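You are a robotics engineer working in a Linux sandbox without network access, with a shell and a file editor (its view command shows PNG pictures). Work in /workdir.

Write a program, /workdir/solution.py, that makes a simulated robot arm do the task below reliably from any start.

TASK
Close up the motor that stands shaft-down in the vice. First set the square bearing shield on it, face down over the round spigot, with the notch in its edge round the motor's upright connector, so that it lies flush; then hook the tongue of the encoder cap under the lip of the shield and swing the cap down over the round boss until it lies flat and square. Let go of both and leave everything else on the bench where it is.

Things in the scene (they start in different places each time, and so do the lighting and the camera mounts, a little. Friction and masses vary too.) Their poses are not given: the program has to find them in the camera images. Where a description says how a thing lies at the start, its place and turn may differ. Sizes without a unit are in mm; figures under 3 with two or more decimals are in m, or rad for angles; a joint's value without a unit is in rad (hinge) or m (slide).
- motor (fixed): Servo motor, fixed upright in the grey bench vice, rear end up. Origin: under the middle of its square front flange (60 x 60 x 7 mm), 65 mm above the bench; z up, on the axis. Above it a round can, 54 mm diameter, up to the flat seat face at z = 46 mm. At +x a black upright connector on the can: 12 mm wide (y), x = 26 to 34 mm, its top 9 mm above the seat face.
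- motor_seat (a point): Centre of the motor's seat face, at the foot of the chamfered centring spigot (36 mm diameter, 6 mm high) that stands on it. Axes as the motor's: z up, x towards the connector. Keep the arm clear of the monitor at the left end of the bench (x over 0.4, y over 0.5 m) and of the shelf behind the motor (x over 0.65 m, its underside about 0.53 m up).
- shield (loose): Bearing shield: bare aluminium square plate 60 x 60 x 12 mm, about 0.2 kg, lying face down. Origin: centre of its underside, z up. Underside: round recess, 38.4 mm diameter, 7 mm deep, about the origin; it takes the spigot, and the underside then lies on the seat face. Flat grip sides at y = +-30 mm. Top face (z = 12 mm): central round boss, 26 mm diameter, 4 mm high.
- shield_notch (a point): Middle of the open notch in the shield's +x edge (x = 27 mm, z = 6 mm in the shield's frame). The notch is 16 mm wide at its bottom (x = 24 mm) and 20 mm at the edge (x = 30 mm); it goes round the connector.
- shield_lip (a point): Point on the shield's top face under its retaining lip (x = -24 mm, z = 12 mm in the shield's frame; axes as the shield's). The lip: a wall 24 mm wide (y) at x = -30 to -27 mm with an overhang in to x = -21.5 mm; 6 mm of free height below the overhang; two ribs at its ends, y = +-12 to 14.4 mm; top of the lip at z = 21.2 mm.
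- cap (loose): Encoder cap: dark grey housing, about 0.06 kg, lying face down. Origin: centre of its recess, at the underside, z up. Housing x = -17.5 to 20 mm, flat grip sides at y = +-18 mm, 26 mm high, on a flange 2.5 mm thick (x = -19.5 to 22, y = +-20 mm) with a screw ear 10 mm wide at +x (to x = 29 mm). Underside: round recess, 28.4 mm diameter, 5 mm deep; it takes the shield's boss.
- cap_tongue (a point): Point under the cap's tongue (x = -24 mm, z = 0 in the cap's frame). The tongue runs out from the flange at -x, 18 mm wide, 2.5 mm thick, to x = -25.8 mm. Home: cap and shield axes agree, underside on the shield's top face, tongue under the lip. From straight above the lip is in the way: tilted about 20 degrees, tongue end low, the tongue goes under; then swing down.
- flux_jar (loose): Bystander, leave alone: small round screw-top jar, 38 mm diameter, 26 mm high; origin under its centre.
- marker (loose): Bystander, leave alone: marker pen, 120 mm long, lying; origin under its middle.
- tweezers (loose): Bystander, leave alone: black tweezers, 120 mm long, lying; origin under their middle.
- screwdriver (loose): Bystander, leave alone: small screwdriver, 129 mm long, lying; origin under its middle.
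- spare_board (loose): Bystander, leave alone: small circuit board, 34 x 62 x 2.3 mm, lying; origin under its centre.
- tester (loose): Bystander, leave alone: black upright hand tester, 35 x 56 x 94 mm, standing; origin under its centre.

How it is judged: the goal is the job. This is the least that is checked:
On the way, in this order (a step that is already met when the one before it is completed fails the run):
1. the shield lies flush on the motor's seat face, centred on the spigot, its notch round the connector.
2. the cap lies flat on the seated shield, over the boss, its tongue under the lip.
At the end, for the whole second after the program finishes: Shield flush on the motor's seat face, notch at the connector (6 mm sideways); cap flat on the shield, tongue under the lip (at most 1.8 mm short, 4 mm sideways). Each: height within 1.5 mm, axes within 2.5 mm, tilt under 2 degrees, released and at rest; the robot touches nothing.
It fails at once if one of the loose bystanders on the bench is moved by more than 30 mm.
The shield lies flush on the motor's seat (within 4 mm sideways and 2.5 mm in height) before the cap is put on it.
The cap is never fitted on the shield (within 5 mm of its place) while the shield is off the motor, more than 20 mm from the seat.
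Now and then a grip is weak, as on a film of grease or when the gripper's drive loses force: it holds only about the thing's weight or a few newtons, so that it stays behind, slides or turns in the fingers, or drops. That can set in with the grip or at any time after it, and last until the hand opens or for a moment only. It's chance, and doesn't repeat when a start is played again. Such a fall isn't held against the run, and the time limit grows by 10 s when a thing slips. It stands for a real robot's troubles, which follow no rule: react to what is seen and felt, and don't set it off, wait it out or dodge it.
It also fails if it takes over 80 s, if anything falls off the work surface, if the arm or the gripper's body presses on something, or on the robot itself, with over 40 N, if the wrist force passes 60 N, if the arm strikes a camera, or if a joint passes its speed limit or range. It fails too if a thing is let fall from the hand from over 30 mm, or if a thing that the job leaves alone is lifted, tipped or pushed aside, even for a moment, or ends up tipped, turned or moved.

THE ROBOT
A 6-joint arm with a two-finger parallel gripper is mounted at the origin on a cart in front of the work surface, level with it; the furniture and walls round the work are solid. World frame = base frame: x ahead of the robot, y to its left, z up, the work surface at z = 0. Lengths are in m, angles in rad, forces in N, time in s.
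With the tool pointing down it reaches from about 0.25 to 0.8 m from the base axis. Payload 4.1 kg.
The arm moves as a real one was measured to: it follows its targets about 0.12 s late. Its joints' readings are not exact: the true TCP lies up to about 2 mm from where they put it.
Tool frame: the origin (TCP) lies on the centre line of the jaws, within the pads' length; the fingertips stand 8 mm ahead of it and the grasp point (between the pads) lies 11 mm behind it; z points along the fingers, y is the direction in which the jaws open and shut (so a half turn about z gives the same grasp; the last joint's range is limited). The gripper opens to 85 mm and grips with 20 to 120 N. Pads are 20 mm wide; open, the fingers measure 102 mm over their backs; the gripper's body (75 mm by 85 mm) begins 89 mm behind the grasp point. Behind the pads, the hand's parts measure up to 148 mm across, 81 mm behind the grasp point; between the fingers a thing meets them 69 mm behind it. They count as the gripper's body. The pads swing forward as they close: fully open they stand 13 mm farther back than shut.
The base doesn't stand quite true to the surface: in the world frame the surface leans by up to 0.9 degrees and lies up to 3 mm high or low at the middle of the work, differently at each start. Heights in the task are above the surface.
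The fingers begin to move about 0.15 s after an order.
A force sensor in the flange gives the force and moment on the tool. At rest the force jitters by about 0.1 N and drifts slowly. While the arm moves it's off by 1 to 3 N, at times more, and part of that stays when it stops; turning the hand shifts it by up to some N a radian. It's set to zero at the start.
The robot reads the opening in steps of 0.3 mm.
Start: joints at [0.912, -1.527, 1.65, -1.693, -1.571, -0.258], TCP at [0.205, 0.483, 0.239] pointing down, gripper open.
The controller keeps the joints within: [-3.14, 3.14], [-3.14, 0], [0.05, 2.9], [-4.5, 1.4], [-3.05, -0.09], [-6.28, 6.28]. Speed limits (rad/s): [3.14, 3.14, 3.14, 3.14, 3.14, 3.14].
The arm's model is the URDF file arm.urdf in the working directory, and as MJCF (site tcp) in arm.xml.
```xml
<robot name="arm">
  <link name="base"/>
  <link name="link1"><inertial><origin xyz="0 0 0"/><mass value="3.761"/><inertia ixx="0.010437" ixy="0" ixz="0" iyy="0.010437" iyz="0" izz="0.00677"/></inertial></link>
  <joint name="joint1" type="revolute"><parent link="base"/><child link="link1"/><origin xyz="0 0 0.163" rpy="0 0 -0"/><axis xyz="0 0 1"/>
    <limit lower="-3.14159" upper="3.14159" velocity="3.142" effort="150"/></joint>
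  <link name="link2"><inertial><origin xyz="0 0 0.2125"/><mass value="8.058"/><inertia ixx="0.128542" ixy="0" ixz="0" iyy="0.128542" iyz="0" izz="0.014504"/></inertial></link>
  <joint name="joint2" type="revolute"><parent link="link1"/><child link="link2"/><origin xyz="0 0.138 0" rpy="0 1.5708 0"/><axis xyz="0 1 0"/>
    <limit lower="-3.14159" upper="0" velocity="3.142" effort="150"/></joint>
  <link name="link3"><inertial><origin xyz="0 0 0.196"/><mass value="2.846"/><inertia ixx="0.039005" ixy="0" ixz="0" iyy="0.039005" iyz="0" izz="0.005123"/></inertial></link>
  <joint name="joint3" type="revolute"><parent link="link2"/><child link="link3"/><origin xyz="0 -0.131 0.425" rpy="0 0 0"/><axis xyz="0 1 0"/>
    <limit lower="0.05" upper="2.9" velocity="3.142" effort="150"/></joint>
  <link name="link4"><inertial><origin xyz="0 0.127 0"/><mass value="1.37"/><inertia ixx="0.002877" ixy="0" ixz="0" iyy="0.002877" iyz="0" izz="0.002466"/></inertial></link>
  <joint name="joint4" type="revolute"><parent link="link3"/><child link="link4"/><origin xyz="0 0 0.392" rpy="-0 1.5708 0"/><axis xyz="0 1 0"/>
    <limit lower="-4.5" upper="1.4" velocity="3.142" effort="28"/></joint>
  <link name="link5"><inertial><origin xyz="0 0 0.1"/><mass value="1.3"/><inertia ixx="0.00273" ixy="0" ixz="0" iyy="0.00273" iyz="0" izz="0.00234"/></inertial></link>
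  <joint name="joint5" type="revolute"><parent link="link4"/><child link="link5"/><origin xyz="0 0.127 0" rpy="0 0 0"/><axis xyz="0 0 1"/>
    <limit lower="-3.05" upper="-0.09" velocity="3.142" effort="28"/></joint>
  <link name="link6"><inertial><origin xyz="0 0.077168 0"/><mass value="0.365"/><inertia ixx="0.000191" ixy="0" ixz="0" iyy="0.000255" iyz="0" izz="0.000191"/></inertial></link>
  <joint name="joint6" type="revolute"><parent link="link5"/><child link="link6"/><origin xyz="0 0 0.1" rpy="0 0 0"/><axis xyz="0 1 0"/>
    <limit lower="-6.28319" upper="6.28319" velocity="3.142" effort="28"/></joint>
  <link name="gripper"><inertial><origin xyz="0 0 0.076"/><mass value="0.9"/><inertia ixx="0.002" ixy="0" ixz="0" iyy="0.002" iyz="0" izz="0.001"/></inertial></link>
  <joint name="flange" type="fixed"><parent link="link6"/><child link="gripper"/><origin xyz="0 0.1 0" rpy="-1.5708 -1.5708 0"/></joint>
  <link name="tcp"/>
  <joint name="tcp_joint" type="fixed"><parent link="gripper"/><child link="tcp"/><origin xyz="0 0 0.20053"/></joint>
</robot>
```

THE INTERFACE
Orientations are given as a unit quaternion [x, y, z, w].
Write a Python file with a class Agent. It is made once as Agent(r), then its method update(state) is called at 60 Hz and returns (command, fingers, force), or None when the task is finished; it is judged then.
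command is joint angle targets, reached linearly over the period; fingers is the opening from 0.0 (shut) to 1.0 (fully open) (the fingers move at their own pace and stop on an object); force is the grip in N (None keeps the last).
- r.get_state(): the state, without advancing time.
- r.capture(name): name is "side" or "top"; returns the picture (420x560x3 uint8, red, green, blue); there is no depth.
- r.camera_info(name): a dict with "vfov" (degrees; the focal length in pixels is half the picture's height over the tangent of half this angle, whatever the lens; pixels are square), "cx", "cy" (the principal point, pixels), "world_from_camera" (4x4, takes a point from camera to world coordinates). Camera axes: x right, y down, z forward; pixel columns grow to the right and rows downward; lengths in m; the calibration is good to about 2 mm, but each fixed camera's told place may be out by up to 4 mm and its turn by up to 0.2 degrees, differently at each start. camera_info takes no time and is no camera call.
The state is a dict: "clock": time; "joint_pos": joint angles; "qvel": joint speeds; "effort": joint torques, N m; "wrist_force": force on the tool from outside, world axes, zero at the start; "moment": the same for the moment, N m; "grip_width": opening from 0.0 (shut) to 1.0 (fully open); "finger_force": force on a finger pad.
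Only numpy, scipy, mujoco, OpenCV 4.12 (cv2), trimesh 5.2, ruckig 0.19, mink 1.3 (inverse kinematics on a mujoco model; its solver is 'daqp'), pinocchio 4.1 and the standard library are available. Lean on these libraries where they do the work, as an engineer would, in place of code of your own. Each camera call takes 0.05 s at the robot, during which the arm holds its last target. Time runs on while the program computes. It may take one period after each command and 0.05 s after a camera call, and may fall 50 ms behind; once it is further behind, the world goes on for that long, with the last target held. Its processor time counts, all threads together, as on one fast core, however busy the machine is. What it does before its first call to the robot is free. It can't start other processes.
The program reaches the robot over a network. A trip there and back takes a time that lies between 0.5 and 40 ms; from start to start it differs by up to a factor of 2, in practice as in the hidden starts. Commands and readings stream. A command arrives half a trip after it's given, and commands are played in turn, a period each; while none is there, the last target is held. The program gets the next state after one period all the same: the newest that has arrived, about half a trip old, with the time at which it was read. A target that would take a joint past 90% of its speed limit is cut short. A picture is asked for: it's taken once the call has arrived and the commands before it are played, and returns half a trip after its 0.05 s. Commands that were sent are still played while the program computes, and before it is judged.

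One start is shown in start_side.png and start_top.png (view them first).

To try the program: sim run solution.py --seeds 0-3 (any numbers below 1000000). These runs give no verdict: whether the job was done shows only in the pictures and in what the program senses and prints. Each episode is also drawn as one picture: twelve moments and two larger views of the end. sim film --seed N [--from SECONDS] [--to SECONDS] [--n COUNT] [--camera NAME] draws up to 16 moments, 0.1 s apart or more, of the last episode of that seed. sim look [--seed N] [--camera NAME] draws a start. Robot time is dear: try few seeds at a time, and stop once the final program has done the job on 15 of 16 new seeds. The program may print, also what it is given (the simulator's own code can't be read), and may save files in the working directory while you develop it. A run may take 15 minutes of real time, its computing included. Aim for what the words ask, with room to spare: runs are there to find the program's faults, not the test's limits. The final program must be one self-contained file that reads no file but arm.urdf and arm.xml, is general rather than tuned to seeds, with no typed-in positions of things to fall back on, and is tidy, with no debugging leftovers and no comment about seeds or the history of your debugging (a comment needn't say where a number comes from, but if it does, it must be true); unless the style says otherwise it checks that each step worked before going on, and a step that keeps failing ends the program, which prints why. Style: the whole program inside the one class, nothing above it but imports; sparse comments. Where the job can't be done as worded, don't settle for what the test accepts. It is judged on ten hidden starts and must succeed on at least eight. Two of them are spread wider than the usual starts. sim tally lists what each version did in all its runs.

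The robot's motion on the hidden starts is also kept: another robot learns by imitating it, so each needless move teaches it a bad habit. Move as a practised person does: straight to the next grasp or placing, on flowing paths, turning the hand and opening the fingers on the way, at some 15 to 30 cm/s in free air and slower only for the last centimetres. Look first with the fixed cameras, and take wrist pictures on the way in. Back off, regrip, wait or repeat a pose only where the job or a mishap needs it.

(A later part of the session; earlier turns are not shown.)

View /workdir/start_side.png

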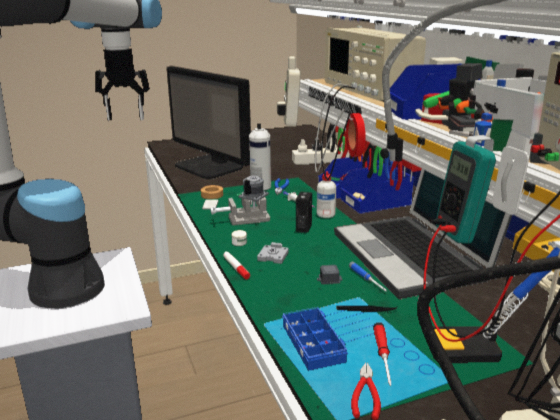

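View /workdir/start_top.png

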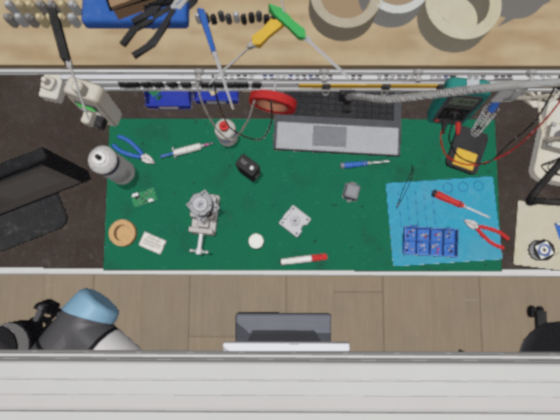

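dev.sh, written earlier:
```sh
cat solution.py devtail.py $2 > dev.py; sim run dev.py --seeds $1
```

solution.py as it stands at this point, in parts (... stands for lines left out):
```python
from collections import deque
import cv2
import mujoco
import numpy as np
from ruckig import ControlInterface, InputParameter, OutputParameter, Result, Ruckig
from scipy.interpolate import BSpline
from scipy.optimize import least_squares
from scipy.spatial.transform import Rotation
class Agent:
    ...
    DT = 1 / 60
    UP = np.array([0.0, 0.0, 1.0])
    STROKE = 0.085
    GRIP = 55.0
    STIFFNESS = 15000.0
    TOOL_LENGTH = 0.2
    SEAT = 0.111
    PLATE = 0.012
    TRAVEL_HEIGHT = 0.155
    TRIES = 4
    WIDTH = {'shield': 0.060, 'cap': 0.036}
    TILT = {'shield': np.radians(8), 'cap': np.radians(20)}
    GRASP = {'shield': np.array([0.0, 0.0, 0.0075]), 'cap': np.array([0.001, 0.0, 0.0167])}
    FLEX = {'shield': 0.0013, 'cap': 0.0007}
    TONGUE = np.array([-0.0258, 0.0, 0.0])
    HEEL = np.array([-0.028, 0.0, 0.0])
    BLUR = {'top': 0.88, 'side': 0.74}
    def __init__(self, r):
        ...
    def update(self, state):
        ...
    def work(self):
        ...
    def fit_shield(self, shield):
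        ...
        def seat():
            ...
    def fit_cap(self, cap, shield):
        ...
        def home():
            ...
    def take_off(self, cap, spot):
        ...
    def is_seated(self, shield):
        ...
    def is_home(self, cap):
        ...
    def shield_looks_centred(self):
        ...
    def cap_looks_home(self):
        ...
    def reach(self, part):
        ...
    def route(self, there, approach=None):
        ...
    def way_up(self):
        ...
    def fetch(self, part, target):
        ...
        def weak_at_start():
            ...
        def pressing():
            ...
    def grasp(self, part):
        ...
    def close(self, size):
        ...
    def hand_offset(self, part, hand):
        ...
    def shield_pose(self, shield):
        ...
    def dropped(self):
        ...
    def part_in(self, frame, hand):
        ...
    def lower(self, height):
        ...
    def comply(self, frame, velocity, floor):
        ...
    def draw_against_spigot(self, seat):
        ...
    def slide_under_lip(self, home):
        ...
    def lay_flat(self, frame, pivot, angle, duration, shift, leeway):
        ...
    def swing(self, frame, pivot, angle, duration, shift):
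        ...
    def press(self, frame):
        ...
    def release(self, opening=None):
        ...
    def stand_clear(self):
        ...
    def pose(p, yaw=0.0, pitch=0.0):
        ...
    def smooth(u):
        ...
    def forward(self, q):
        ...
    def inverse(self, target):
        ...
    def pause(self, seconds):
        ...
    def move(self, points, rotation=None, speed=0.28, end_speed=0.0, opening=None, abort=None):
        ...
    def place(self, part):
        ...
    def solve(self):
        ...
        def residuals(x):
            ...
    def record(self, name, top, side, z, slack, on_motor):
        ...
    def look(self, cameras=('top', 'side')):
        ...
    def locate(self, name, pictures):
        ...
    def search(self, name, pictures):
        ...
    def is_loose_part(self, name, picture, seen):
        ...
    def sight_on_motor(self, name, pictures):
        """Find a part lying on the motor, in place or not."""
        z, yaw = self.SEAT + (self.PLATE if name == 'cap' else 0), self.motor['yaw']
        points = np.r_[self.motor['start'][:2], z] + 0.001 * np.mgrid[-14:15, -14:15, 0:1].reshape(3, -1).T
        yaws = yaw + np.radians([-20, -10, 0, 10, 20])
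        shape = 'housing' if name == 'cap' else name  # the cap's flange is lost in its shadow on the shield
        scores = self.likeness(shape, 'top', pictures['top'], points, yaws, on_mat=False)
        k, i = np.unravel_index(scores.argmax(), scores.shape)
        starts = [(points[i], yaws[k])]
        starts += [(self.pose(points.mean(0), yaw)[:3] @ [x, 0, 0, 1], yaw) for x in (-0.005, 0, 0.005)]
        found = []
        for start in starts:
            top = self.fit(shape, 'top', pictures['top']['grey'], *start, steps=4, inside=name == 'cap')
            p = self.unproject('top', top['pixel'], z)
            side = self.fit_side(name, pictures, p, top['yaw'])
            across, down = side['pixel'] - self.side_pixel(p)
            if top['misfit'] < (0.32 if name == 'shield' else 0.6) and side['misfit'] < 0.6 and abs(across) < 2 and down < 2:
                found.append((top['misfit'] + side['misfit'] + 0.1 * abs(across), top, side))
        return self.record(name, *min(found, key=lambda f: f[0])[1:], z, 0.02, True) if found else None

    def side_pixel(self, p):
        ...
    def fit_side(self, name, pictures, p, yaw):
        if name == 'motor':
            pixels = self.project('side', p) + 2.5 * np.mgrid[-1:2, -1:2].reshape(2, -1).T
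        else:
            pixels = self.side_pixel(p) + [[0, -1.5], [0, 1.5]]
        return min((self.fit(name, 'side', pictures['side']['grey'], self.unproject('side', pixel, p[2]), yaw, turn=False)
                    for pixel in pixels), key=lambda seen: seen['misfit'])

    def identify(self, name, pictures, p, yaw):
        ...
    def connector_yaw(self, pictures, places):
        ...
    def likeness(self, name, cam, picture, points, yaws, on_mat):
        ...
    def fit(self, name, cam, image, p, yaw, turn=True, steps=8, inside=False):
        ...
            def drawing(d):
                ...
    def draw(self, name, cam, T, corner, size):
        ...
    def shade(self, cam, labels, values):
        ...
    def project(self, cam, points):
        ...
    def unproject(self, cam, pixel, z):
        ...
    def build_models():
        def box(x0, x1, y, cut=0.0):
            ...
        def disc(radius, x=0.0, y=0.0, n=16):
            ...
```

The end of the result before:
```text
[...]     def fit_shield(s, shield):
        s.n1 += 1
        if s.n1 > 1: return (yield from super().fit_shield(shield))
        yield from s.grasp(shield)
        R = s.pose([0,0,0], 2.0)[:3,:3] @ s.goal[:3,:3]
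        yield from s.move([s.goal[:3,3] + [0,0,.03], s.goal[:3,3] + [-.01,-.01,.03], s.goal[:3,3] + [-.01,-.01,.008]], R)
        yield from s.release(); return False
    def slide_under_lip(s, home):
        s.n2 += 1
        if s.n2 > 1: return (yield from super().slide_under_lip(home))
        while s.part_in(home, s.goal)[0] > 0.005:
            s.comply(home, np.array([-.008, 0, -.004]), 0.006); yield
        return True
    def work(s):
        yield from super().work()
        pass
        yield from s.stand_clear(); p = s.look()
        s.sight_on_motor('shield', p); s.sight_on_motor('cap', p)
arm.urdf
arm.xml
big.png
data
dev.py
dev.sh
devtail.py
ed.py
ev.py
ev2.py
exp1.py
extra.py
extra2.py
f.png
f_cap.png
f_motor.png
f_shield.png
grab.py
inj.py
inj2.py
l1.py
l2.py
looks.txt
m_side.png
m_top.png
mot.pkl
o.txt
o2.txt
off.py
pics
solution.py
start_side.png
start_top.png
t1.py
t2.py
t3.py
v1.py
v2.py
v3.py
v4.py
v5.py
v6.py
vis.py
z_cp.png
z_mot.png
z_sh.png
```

```bash
cd /workdir && sed -n 275,546p solution.py
```

```bash
cd /workdir && python - <<'E'
s=open('solution.py').read()
a="""            if top['misfit'] < (0.32 if name == 'shield' else 0.6) and side['misfit'] < 0.6 and abs(across) < 2 and down < 2:
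"""
b="""            alike = top['misfit'] < (0.32 if name == 'shield' else 0.6) and side['misfit'] < 0.6
            if alike and abs(across) < 2 and down < 2:
"""
assert a in s; s=s.replace(a,b)
a="""        return min((self.fit(name, 'side', pictures['side']['grey'], self.unproject('side', pixel, p[2]), yaw, turn=False)
                    for pixel in pixels), key=lambda seen: seen['misfit'])
"""
b="""        fits = [self.fit(name, 'side', pictures['side']['grey'], self.unproject('side', pixel, p[2]), yaw, turn=False)
                for pixel in pixels]
        return min(fits, key=lambda seen: seen['misfit'])
"""
assert a in s; s=s.replace(a,b)
open('solution.py','w').write(s)
E
awk 'length>120{print FILENAME": "FNR}' solution.py; cat inj.py extra.py > inj2.py; sh dev.sh 14-14 inj2.py
```

```text
    def shield_pose(self, shield):
        """Where the seated shield lies: as the hand left it, unless it had moved in the fingers."""
        if self.seating is None:
            return self.pose(self.place(shield), shield['yaw'])
        T = self.seating['placed'] @ self.hand_offset(self.seating['part'], self.seating['picked'])
        yaw = np.arctan2(T[1, 0], T[0, 0])
        if self.seating['slipped']:
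            return self.pose(self.place(self.motor), yaw) @ self.pose([0.0006, 0, 0.0006])
        return self.pose(T[:3, 3], yaw)

    def dropped(self):
        return self.held is not None and self.width < self.WIDTH[self.held] - 0.010

    def part_in(self, frame, hand):
        return (np.linalg.inv(frame) @ hand @ self.in_hand)[:3, 3]

    def lower(self, height):
        """Lower the part until it touches, which is expected with the hand at this height."""
        while not self.dropped():
            gap = self.goal[2, 3] - height
            self.tare = np.mean(list(self.forces)[:6], 0)
            if gap < -0.003 or self.forces[-1][2] - self.tare[2] > (1.8 if gap < 0.006 else 4.0):
                return True
            self.goal[2, 3] -= np.interp(gap, [0.002, 0.009], [0.007, 0.012 if self.slipped else 0.025]) * self.DT
            yield
        print(f'The {self.held} slipped out of the hand.')
        self.held = None
        return False

    def comply(self, frame, velocity, floor):
        """One step at a velocity in the frame, giving way to the contact force and staying above the floor."""
        force = (np.mean(list(self.forces)[-3:], 0) - self.tare) @ frame[:3, :3]
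        give = force - np.clip(force, [-0.8, -0.8, 0], [0.8, 0.8, 0])
        velocity = np.clip(velocity + give * [0.0006, 0.0007, 0.0005], -0.012, 0.012)
        if self.part_in(frame, self.goal)[2] < floor:
            velocity[2] = max(velocity[2], 0)
        self.goal[:3, 3] += frame[:3, :3] @ velocity * self.DT
        return force, velocity

    def draw_against_spigot(self, seat):
        """Bearing down, slide the shield towards the connector until the spigot stops it."""
        stopped = 0
        for _ in range(240):
            x = self.part_in(seat, self.goal)[0]
            _, velocity = self.comply(seat, np.array([np.interp(x, [-0.002, 0.001], [0.007, 0.0045]), 0, -0.004]), 0.0)
            stopped = stopped + 1 if velocity[0] < 0.0022 and np.abs(velocity[1:]).max() < 0.0012 else 0
            if stopped > 3 or x > 0.006:
                return -0.002 < x < 0.006
            yield
        return False

    def slide_under_lip(self, home):
        """Slide the tongue in lightly and only so far: a few newtons on the lip tip the shield off its spigot."""
        for _ in range(240):
            x = self.part_in(home, self.goal)[0]
            speed, sink = np.interp(x, [-0.002, 0.001], [0.0035, 0.008]), np.interp(x, [0, 0.0015], [0.0015, 0.004])
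            force, _ = self.comply(home, np.array([-speed, 0, -sink]), 0.006)
            if x < -0.0039 or force[0] - 0.35 * max(force[2], 0) > (1.5 if x < -0.001 else 3):
                return x < -0.001
            yield
        return False

    def lay_flat(self, frame, pivot, angle, duration, shift, leeway):
        """Swing the part down and press it home; True if it then lies firm and low."""
        before = self.part_in(frame, self.tcp)[2]
        yield from self.swing(frame, pivot, angle, duration, shift)
        firm = yield from self.press(frame)
        height = self.part_in(frame, self.tcp)[2]
        if abs(before - height + pivot[0] * np.sin(angle) + 0.0007) > 0.0016:
            self.slipped = True  # it did not sink as far as the swing should take it: it has turned in the fingers
        return firm and height < leeway

    def swing(self, frame, pivot, angle, duration, shift):
        """Lay the part flat about one of its points, easing it off the wall by shift; slower if it meets resistance."""
        progress = 0.0
        while progress < 1:
            force, _ = self.comply(frame, np.array([0, 0, -0.002]), -0.003)
            step = np.interp(force[2], [9, 16], [1, 0.15]) * self.DT / duration
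            share, progress = self.smooth(progress + step) - self.smooth(progress), progress + step
            centre = (self.goal @ self.in_hand @ self.pose(pivot))[:3, 3]
            turn = Rotation.from_rotvec(frame[:3, 1] * angle * share).as_matrix()
            self.goal[:3, :3] = turn @ self.goal[:3, :3]
            self.goal[:3, 3] = centre + turn @ (self.goal[:3, 3] - centre) + frame[:3, 0] * shift * share
            yield

    def press(self, frame):
        """Bear down until the part stands still; False if nothing bears it."""
        still = 0
        for _ in range(150):
            force, velocity = self.comply(frame, np.array([0, 0, -0.004]), -0.0035)
            still = still + 1 if np.abs(velocity).max() < 0.0008 else 0
            if still > 5:
                return force[2] > 5
            yield
        return False

    def release(self, opening=None):
        self.opening = opening or self.WIDTH[self.held] + 0.016
        self.held = None
        for _ in range(60):
            self.goal[:3, 3] += 0.15 * (self.tcp[:3, 3] - self.goal[:3, 3])
            yield
            if self.width > self.opening - 0.008:
                break

    def stand_clear(self):
        """Draw the arm back over the cart, out of both cameras' view of the bench."""
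        there = np.array([0.27, np.clip(self.goal[1, 3], 0.12, 0.3), self.TRAVEL_HEIGHT + 0.04])
        upright = self.pose(there, np.arctan2(self.goal[1, 0], self.goal[0, 0]))[:3, :3] @ np.diag([1, -1, -1])
        yield from self.move(self.way_up() + [there], upright, opening=self.STROKE)
        yield from self.pause(0.1)

    # Motion

    @staticmethod
    def pose(p, yaw=0.0, pitch=0.0):
        c, s, cp, sp = np.cos(yaw), np.sin(yaw), np.cos(pitch), np.sin(pitch)
        return np.array([[c * cp, -s, c * sp, p[0]], [s * cp, c, s * sp, p[1]], [-sp, 0, cp, p[2]], [0, 0, 0, 1.0]])

    @staticmethod
    def smooth(u):
        u = np.clip(u, 0, 1)
        return u * u * (3 - 2 * u)

    def forward(self, q):
        self.data.qpos[:] = q
        mujoco.mj_kinematics(self.arm, self.data)
        T = np.eye(4)
        T[:3, :3], T[:3, 3] = self.data.site('tcp').xmat.reshape(3, 3), self.data.site('tcp').xpos
        return T

    def inverse(self, target):
        q, J = self.q.copy(), np.zeros((6, 6))
        for _ in range(3):
            T = self.forward(q)
            mujoco.mj_comPos(self.arm, self.data)
            mujoco.mj_jacSite(self.arm, self.data, J[:3], J[3:], self.arm.site('tcp').id)
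            turn = Rotation.from_matrix(target[:3, :3] @ T[:3, :3].T).as_rotvec()
            q += np.linalg.solve(J, np.r_[target[:3, 3] - T[:3, 3], turn])
        return np.clip(q, *self.arm.jnt_range.T)

    def pause(self, seconds):
        for _ in range(round(seconds / self.DT)):
            yield

    def move(self, points, rotation=None, speed=0.28, end_speed=0.0, opening=None, abort=None):
        """Follow a spline through the corners, turning the hand on the way; False if cut short by a drop or abort()."""
        corners = np.array([self.goal[:3, 3], *points])
        degree = min(2, len(points))
        knots = np.r_[[0] * degree, np.linspace(0, 1, len(corners) - degree + 1), [1] * degree]
        curve, u = BSpline(knots, corners, degree), np.linspace(0, 1, 400)
        along = np.r_[0, np.cumsum(np.linalg.norm(np.diff(curve(u), axis=0), axis=1))]
        length, start = along[-1], self.goal[:3, :3].copy()
        turn = np.zeros(3) if rotation is None else Rotation.from_matrix(rotation @ start.T).as_rotvec()
        margin = min(0.03, 0.2 * length) * (degree > 1)
        timer, now, out = Ruckig(1, self.DT), InputParameter(1), OutputParameter(1)
        now.current_position, now.target_position, now.target_velocity = [0], [length], [end_speed]
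        now.max_velocity = [max(end_speed, min(speed, 1.2 * (length - 2 * margin) / (np.linalg.norm(turn) + 1e-6)))]
        now.max_acceleration, now.max_jerk = [0.6], [4.0]
        result = Result.Working
        while result == Result.Working:
            if np.linalg.norm(np.mean(list(self.forces)[-3:], 0)) > 38:
                raise RuntimeError('the hand ran into something')
            if self.dropped() or (abort and abort()):
                now.control_interface, now.target_velocity = ControlInterface.Velocity, [0]
                now.max_acceleration, now.max_jerk = [1.5], [20.0]
            result = timer.update(now, out)
            out.pass_to_input(now)
            s = out.new_position[0]
            self.goal[:3, 3] = curve(np.interp(s, along, u))
            share = self.smooth((s - margin) / (length - 2 * margin))
            self.goal[:3, :3] = Rotation.from_rotvec(turn * share).as_matrix() @ start
            if opening is not None and s > 0.3 * length:
                self.opening = opening
            yield
        return now.control_interface == ControlInterface.Position

    # Estimation

    def place(self, part):
        i = 15 + 3 * part['index']
        return self.estimate[i:i + 3]

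    def solve(self):
        """Fit both cameras' errors, the bench's plane and all sighted places to all that was seen and felt."""
        spread = np.r_[np.tile([0.0023] * 3 + [0.002] * 3, 2), 0.002, 0.007, 0.007]
        middle = np.mean([s['start'][:2] for s in self.sightings[:3]], 0)
        pixels = {cam: np.array([s[cam] for s in self.sightings]) for cam in self.cameras}
        heights, slack, side_noise = np.array([(s['start'][2], s['slack'], s['noise']) for s in self.sightings]).T
        noise = {'top': 0.2, 'side': side_noise[:, None]}

        def residuals(x):
            places = x[15:].reshape(-1, 3)
            out = [x[:15] / spread, (places[:, 2] - heights - x[12] - (places[:, :2] - middle) @ x[13:15]) / slack]
            for cam, error in zip(self.cameras, x[:12].reshape(2, 6)):
                moved = places + error[:3] + np.cross(error[3:], places - self.cameras[cam][0][:3, 3])
                out.append(((self.project(cam, moved) - pixels[cam]) / noise[cam]).ravel())
            out += [[(places[part['index']] - point) @ axis / 0.0006] for part, point, axis in self.touches]
            if self.seating is not None:
                picked, placed = self.seating['picked'], self.seating['placed']
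                held = (places[self.seating['part']['index']] - picked[:3, 3]) @ picked[:3, :3] * [1, 0, 1]
                seat = (places[self.motor['index']] - placed[:3, 3]) @ placed[:3, :3]
                loose = 0.005 if self.seating['slipped'] else 0.001
                out.append((held + [0, 0, self.FLEX['shield']] - seat) / [loose, 0.0006, loose])
            return np.concatenate(out)

        self.estimate = least_squares(residuals, self.estimate, method='lm', x_scale=0.001, ftol=1e-3).x

    def record(self, name, top, side, z, slack, on_motor):
        start = self.unproject('top', top['pixel'], z)
        turn = np.angle(np.exp(1j * (side['yaw'] - top['yaw'])))
        part = dict(name=name, top=top['pixel'], side=side['pixel'], yaw=top['yaw'] + 0.25 * np.clip(turn, -0.05, 0.05),
                    noise=0.2 if side['misfit'] < 0.47 else 0.5, start=start, slack=slack,
                    on_motor=on_motor, index=len(self.sightings))
        self.sightings.append(part)
        self.estimate = np.r_[self.estimate, start]
        self.solve()
        return part

    # Vision

    def look(self, cameras=('top', 'side')):
        pictures = {}
        for cam in cameras:
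            red, green, blue = cv2.split(self.robot.capture(cam).astype(np.float32))
            # Lit or shaded, the green mat is black in 'grey' and bright in 'lightness'.
            pictures[cam] = dict(grey=red - 0.2 * green, lightness=np.log(10 + np.maximum(green, 3 * green - 2 * red)),
                                 mat=((green > 1.5 * red + 5) & (green > 0.7 * blue)).astype(np.float32))
        return pictures

    def locate(self, name, pictures):
        part = self.search(name, pictures)
        if part is None and len(self.sightings) >= 3:
            part = self.sight_on_motor(name, pictures)
        if part is None:
            raise RuntimeError(f'the {name} is not to be seen, or is not the right way up')
        return part

    def search(self, name, pictures):
        """Find a part on the mat, anywhere between the bench's edge and the shelf."""
        z = self.SEAT if name == 'motor' else 0.0
        x, y = np.meshgrid(np.arange(0.33, 0.63, 0.002), np.arange(-0.38, 0.44, 0.002))
        points = np.c_[x.ravel(), y.ravel(), np.full(x.size, z)]
        yaws = np.arange(16) * np.pi / 8
        scores = sum(self.likeness(name, cam, pictures[cam], points, yaws, name != 'motor') for cam in pictures)
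        best, found = scores.max(0), []
        least = best.max() - 0.25
        for _ in range(4):
            i = best.argmax()
            if best[i] < least:
                break
            top, side = self.identify(name, pictures, points[i], yaws[scores[:, i].argmax()])
            if name == 'motor':
                found.append((top['misfit'] + 2 * side['misfit'] - best[i], top, side))
            elif top['misfit'] < 0.28 and side['misfit'] < 0.6 and self.is_loose_part(name, pictures['top'], top):
                found.append((top['misfit'] + 0.5 * side['misfit'] - best[i], top, side))
            best[np.linalg.norm(points - points[i], axis=1) < 0.02] = -np.inf
        if not found:
            return None
        _, top, side = min(found, key=lambda f: f[0])
        return self.record(name, top, side, z, 0.0004 if len(self.sightings) < 3 else 0.002, False)

    def is_loose_part(self, name, picture, seen):
        """A part has mat round it, and after the first look it can only lie on what was mat or a part then."""
        p, angles = self.unproject('top', seen['pixel'], 0), np.arange(24) * np.pi / 12
        ring = self.WIDTH[name] * np.c_[np.cos(angles), np.sin(angles), 0 * angles]
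        around, under = (tuple(np.rint(self.project('top', p + k * ring)).astype(int).T[::-1]) for k in (0.8, 0.3))
        if picture['mat'][around].mean() < 0.4:
            return False
        return (len(self.sightings) < 3 or self.first_mat[under].mean() > 0.4
                or any(np.linalg.norm(p - part['start']) < 0.035 for part in self.sightings[1:3]))
```

```text
seed 14: ran (33.67 s, 1.59 s of it while the program computed)
  peaks (forces smoothed over 0.04 s; joint_speed as a share of its limit): {'wrist_N': 22.18, 'joint_speed': 0.76}
  printed:
    seen motor [494.4 180.7 110. ] yaw 233.3 mis 0.27 0.36
    seen shield [ 478.  -156.1   -0.4] yaw 216.7 mis 0.13 0.19
    seen cap [546.3  -5.7  -0.6] yaw 175.0 mis 0.10 0.17
    grasp shield True felt 4.0 shift [ 1.5 -3.7  0.5] t 5.0
    The shield may not be in place; looking again.
    seen cap [547.7  -9.5  -0.2] yaw 174.8 mis 0.12 0.17
    seen shield [ 470.  -165.4   -0.3] yaw 331.3 mis 0.11 0.19
    grasp shield True felt -0.4 shift [-0.3 -0.3  0.1] t 14.0
     slide True [-2.9 -0.1  4.2] -> [2.2 0.7 3. ] t 18.9
     press True [1.2 0.8 0.1] -> [ 1.1  0.8 -0. ] t 19.8
     shield look True [0.09 0.51] 0.20 
    grasp cap True felt 0.3 shift [-0.1 -0.2  0.1] t 22.6
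      WEAK move t 22.76 ff 34.2 w 34.0
    The grip on the cap went weak; gripping again.
    grasp cap True felt 0.3 shift [0. 0. 0.] t 25.2
     press True [6.1 0.4 4.2] -> [5.9 0.4 4.1] t 29.8
    The cap may not be in place; looking again.
    Stopped: the cap is not to be seen, or is not the right way up
seed 14 drawn, picture: /workdir/pics/film_85_14.png
1 run
```

View /workdir/pics/film_85_14.png

```bash
cd /workdir && ls -t data | head -3; cat off.py v5.py
```

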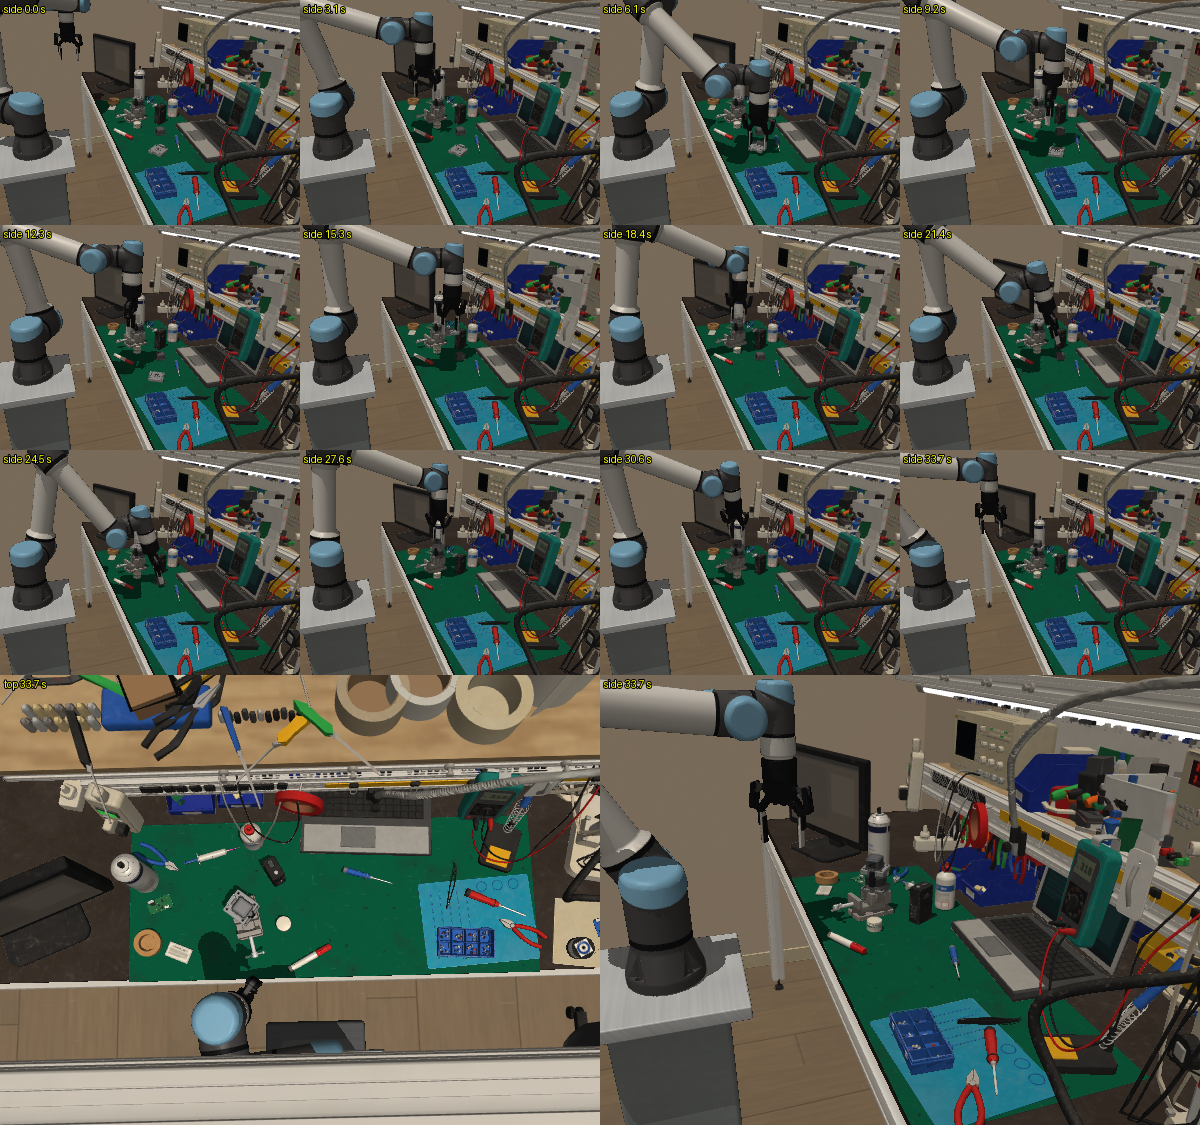

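```text
r_1799219982_493_181.pkl
r_1799219518_469_122.pkl
r_1799219486_528_142.pkl
import pickle,glob,numpy as np,sys,time
import solution
np.set_printoptions(precision=1,suppress=True)
class R:
    def __init__(s,cams): s.c=cams
    def camera_info(s,n): T,f,c=s.c[n];return dict(world_from_camera=T,vfov=2*np.degrees(np.arctan(210/f)),cx=c[0],cy=c[1])
    def get_state(s): return dict(joint_pos=[0.912,-1.527,1.65,-1.693,-1.571,-0.258])
    def capture(s,n): return s.im[n]
class A(solution.Agent):
    def identify(s,name,*a,**k):
        t,sd=super().identify(name,*a,**k);s.tr.append('%.2f/%.2f'%(t['misfit'],sd['misfit']));return t,sd
    def fit_side(s,name,*a):
        r=super().fit_side(name,*a);s.tr.append('(%.2f/%.2f)'%(s.lt,r['misfit']));return r
    def fit(s,name,cam,*a,**k):
        r=super().fit(name,cam,*a,**k)
        s.lf=(r['pixel']-s.project(cam,a[1])).round(2).tolist(),round(float(r['misfit']),2)
        if cam=='top':s.lt=r['misfit']
        return r
def show(a,tag,fn,*args):
    a.tr=[];t=time.time();p=fn(*args)
    print('  ',tag,args[0],None if p is None else ((a.place(p)-(a.place(a.motor) if p['on_motor'] else 0))*1e3,round(np.degrees(p['yaw'])%360,1)),a.tr,'%.2f'%(time.time()-t));return p
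if __name__=='__main__':
  for f in sorted(glob.glob('data/r_*%s*.pkl'%(sys.argv[1] if len(sys.argv)>1 else ''))):
    d=pickle.load(open(f,'rb'));P=d['pics'];r=R(d['cams']);a=A(r);print(f)
    for i in range(len(P)-1):
        if i>1 and (P[i][0]!='side' or P[i-1][1]!=P[i][1]) and (P[i][0]=='side' or P[i+1][1]!=P[i][1]):
            r.im={P[i][0]:P[i][2]};ok=a.cap_looks_home() if P[i][0]=='side' else a.shield_looks_centred();print('  QUICK',P[i][0],ok,a.lf)
        if P[i][0]=='top' and P[i+1][0]=='side' and P[i][1]==P[i+1][1]:
            r.im={'top':P[i][2],'side':P[i+1][2]};pic=a.look()
            if i==0:
                a.tr=[];a.first_mat=pic['top']['mat'];a.motor=a.search('motor',pic);a.search('shield',pic);a.search('cap',pic)
                if a.sight_on_motor('shield',pic): print('  bare motor taken for shield',a.tr[-1])
                continue
            print(' t',d['log'][min(P[i][1],len(d['log'])-1)]['clock'])
            for n in('shield','cap'): show(a,'bench',a.search,n,pic);show(a,'motor',a.sight_on_motor,n,pic)
import pickle,glob,numpy as np,cv2,sys
from vis import Vis
V=Vis();rows=[];N=8
for f in [f for a in sys.argv[1:] for f in sorted(glob.glob('data/r_*%s*.pkl'%a))[-1:]]:
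  d=pickle.load(open(f,'rb'));V.cameras=d['cams'];ims=[]
  for n,k,im in d['pics'][2:]:
        c=V.project(n,d['sightings'][0]['start']+[0,0,.01]).astype(int);h=24
        ims.append(cv2.resize((255*(im[c[1]-h:c[1]+h,c[0]-h:c[0]+h]/255)**.7).astype('u1'),(240,240),interpolation=cv2.INTER_CUBIC))
  rows+=ims+[np.zeros((240,240,3),'u1')]*(-len(ims)%N)
cv2.imwrite('f.png',np.vstack([np.hstack(rows[i:i+N]) for i in range(0,len(rows),N)])[...,::-1])
```

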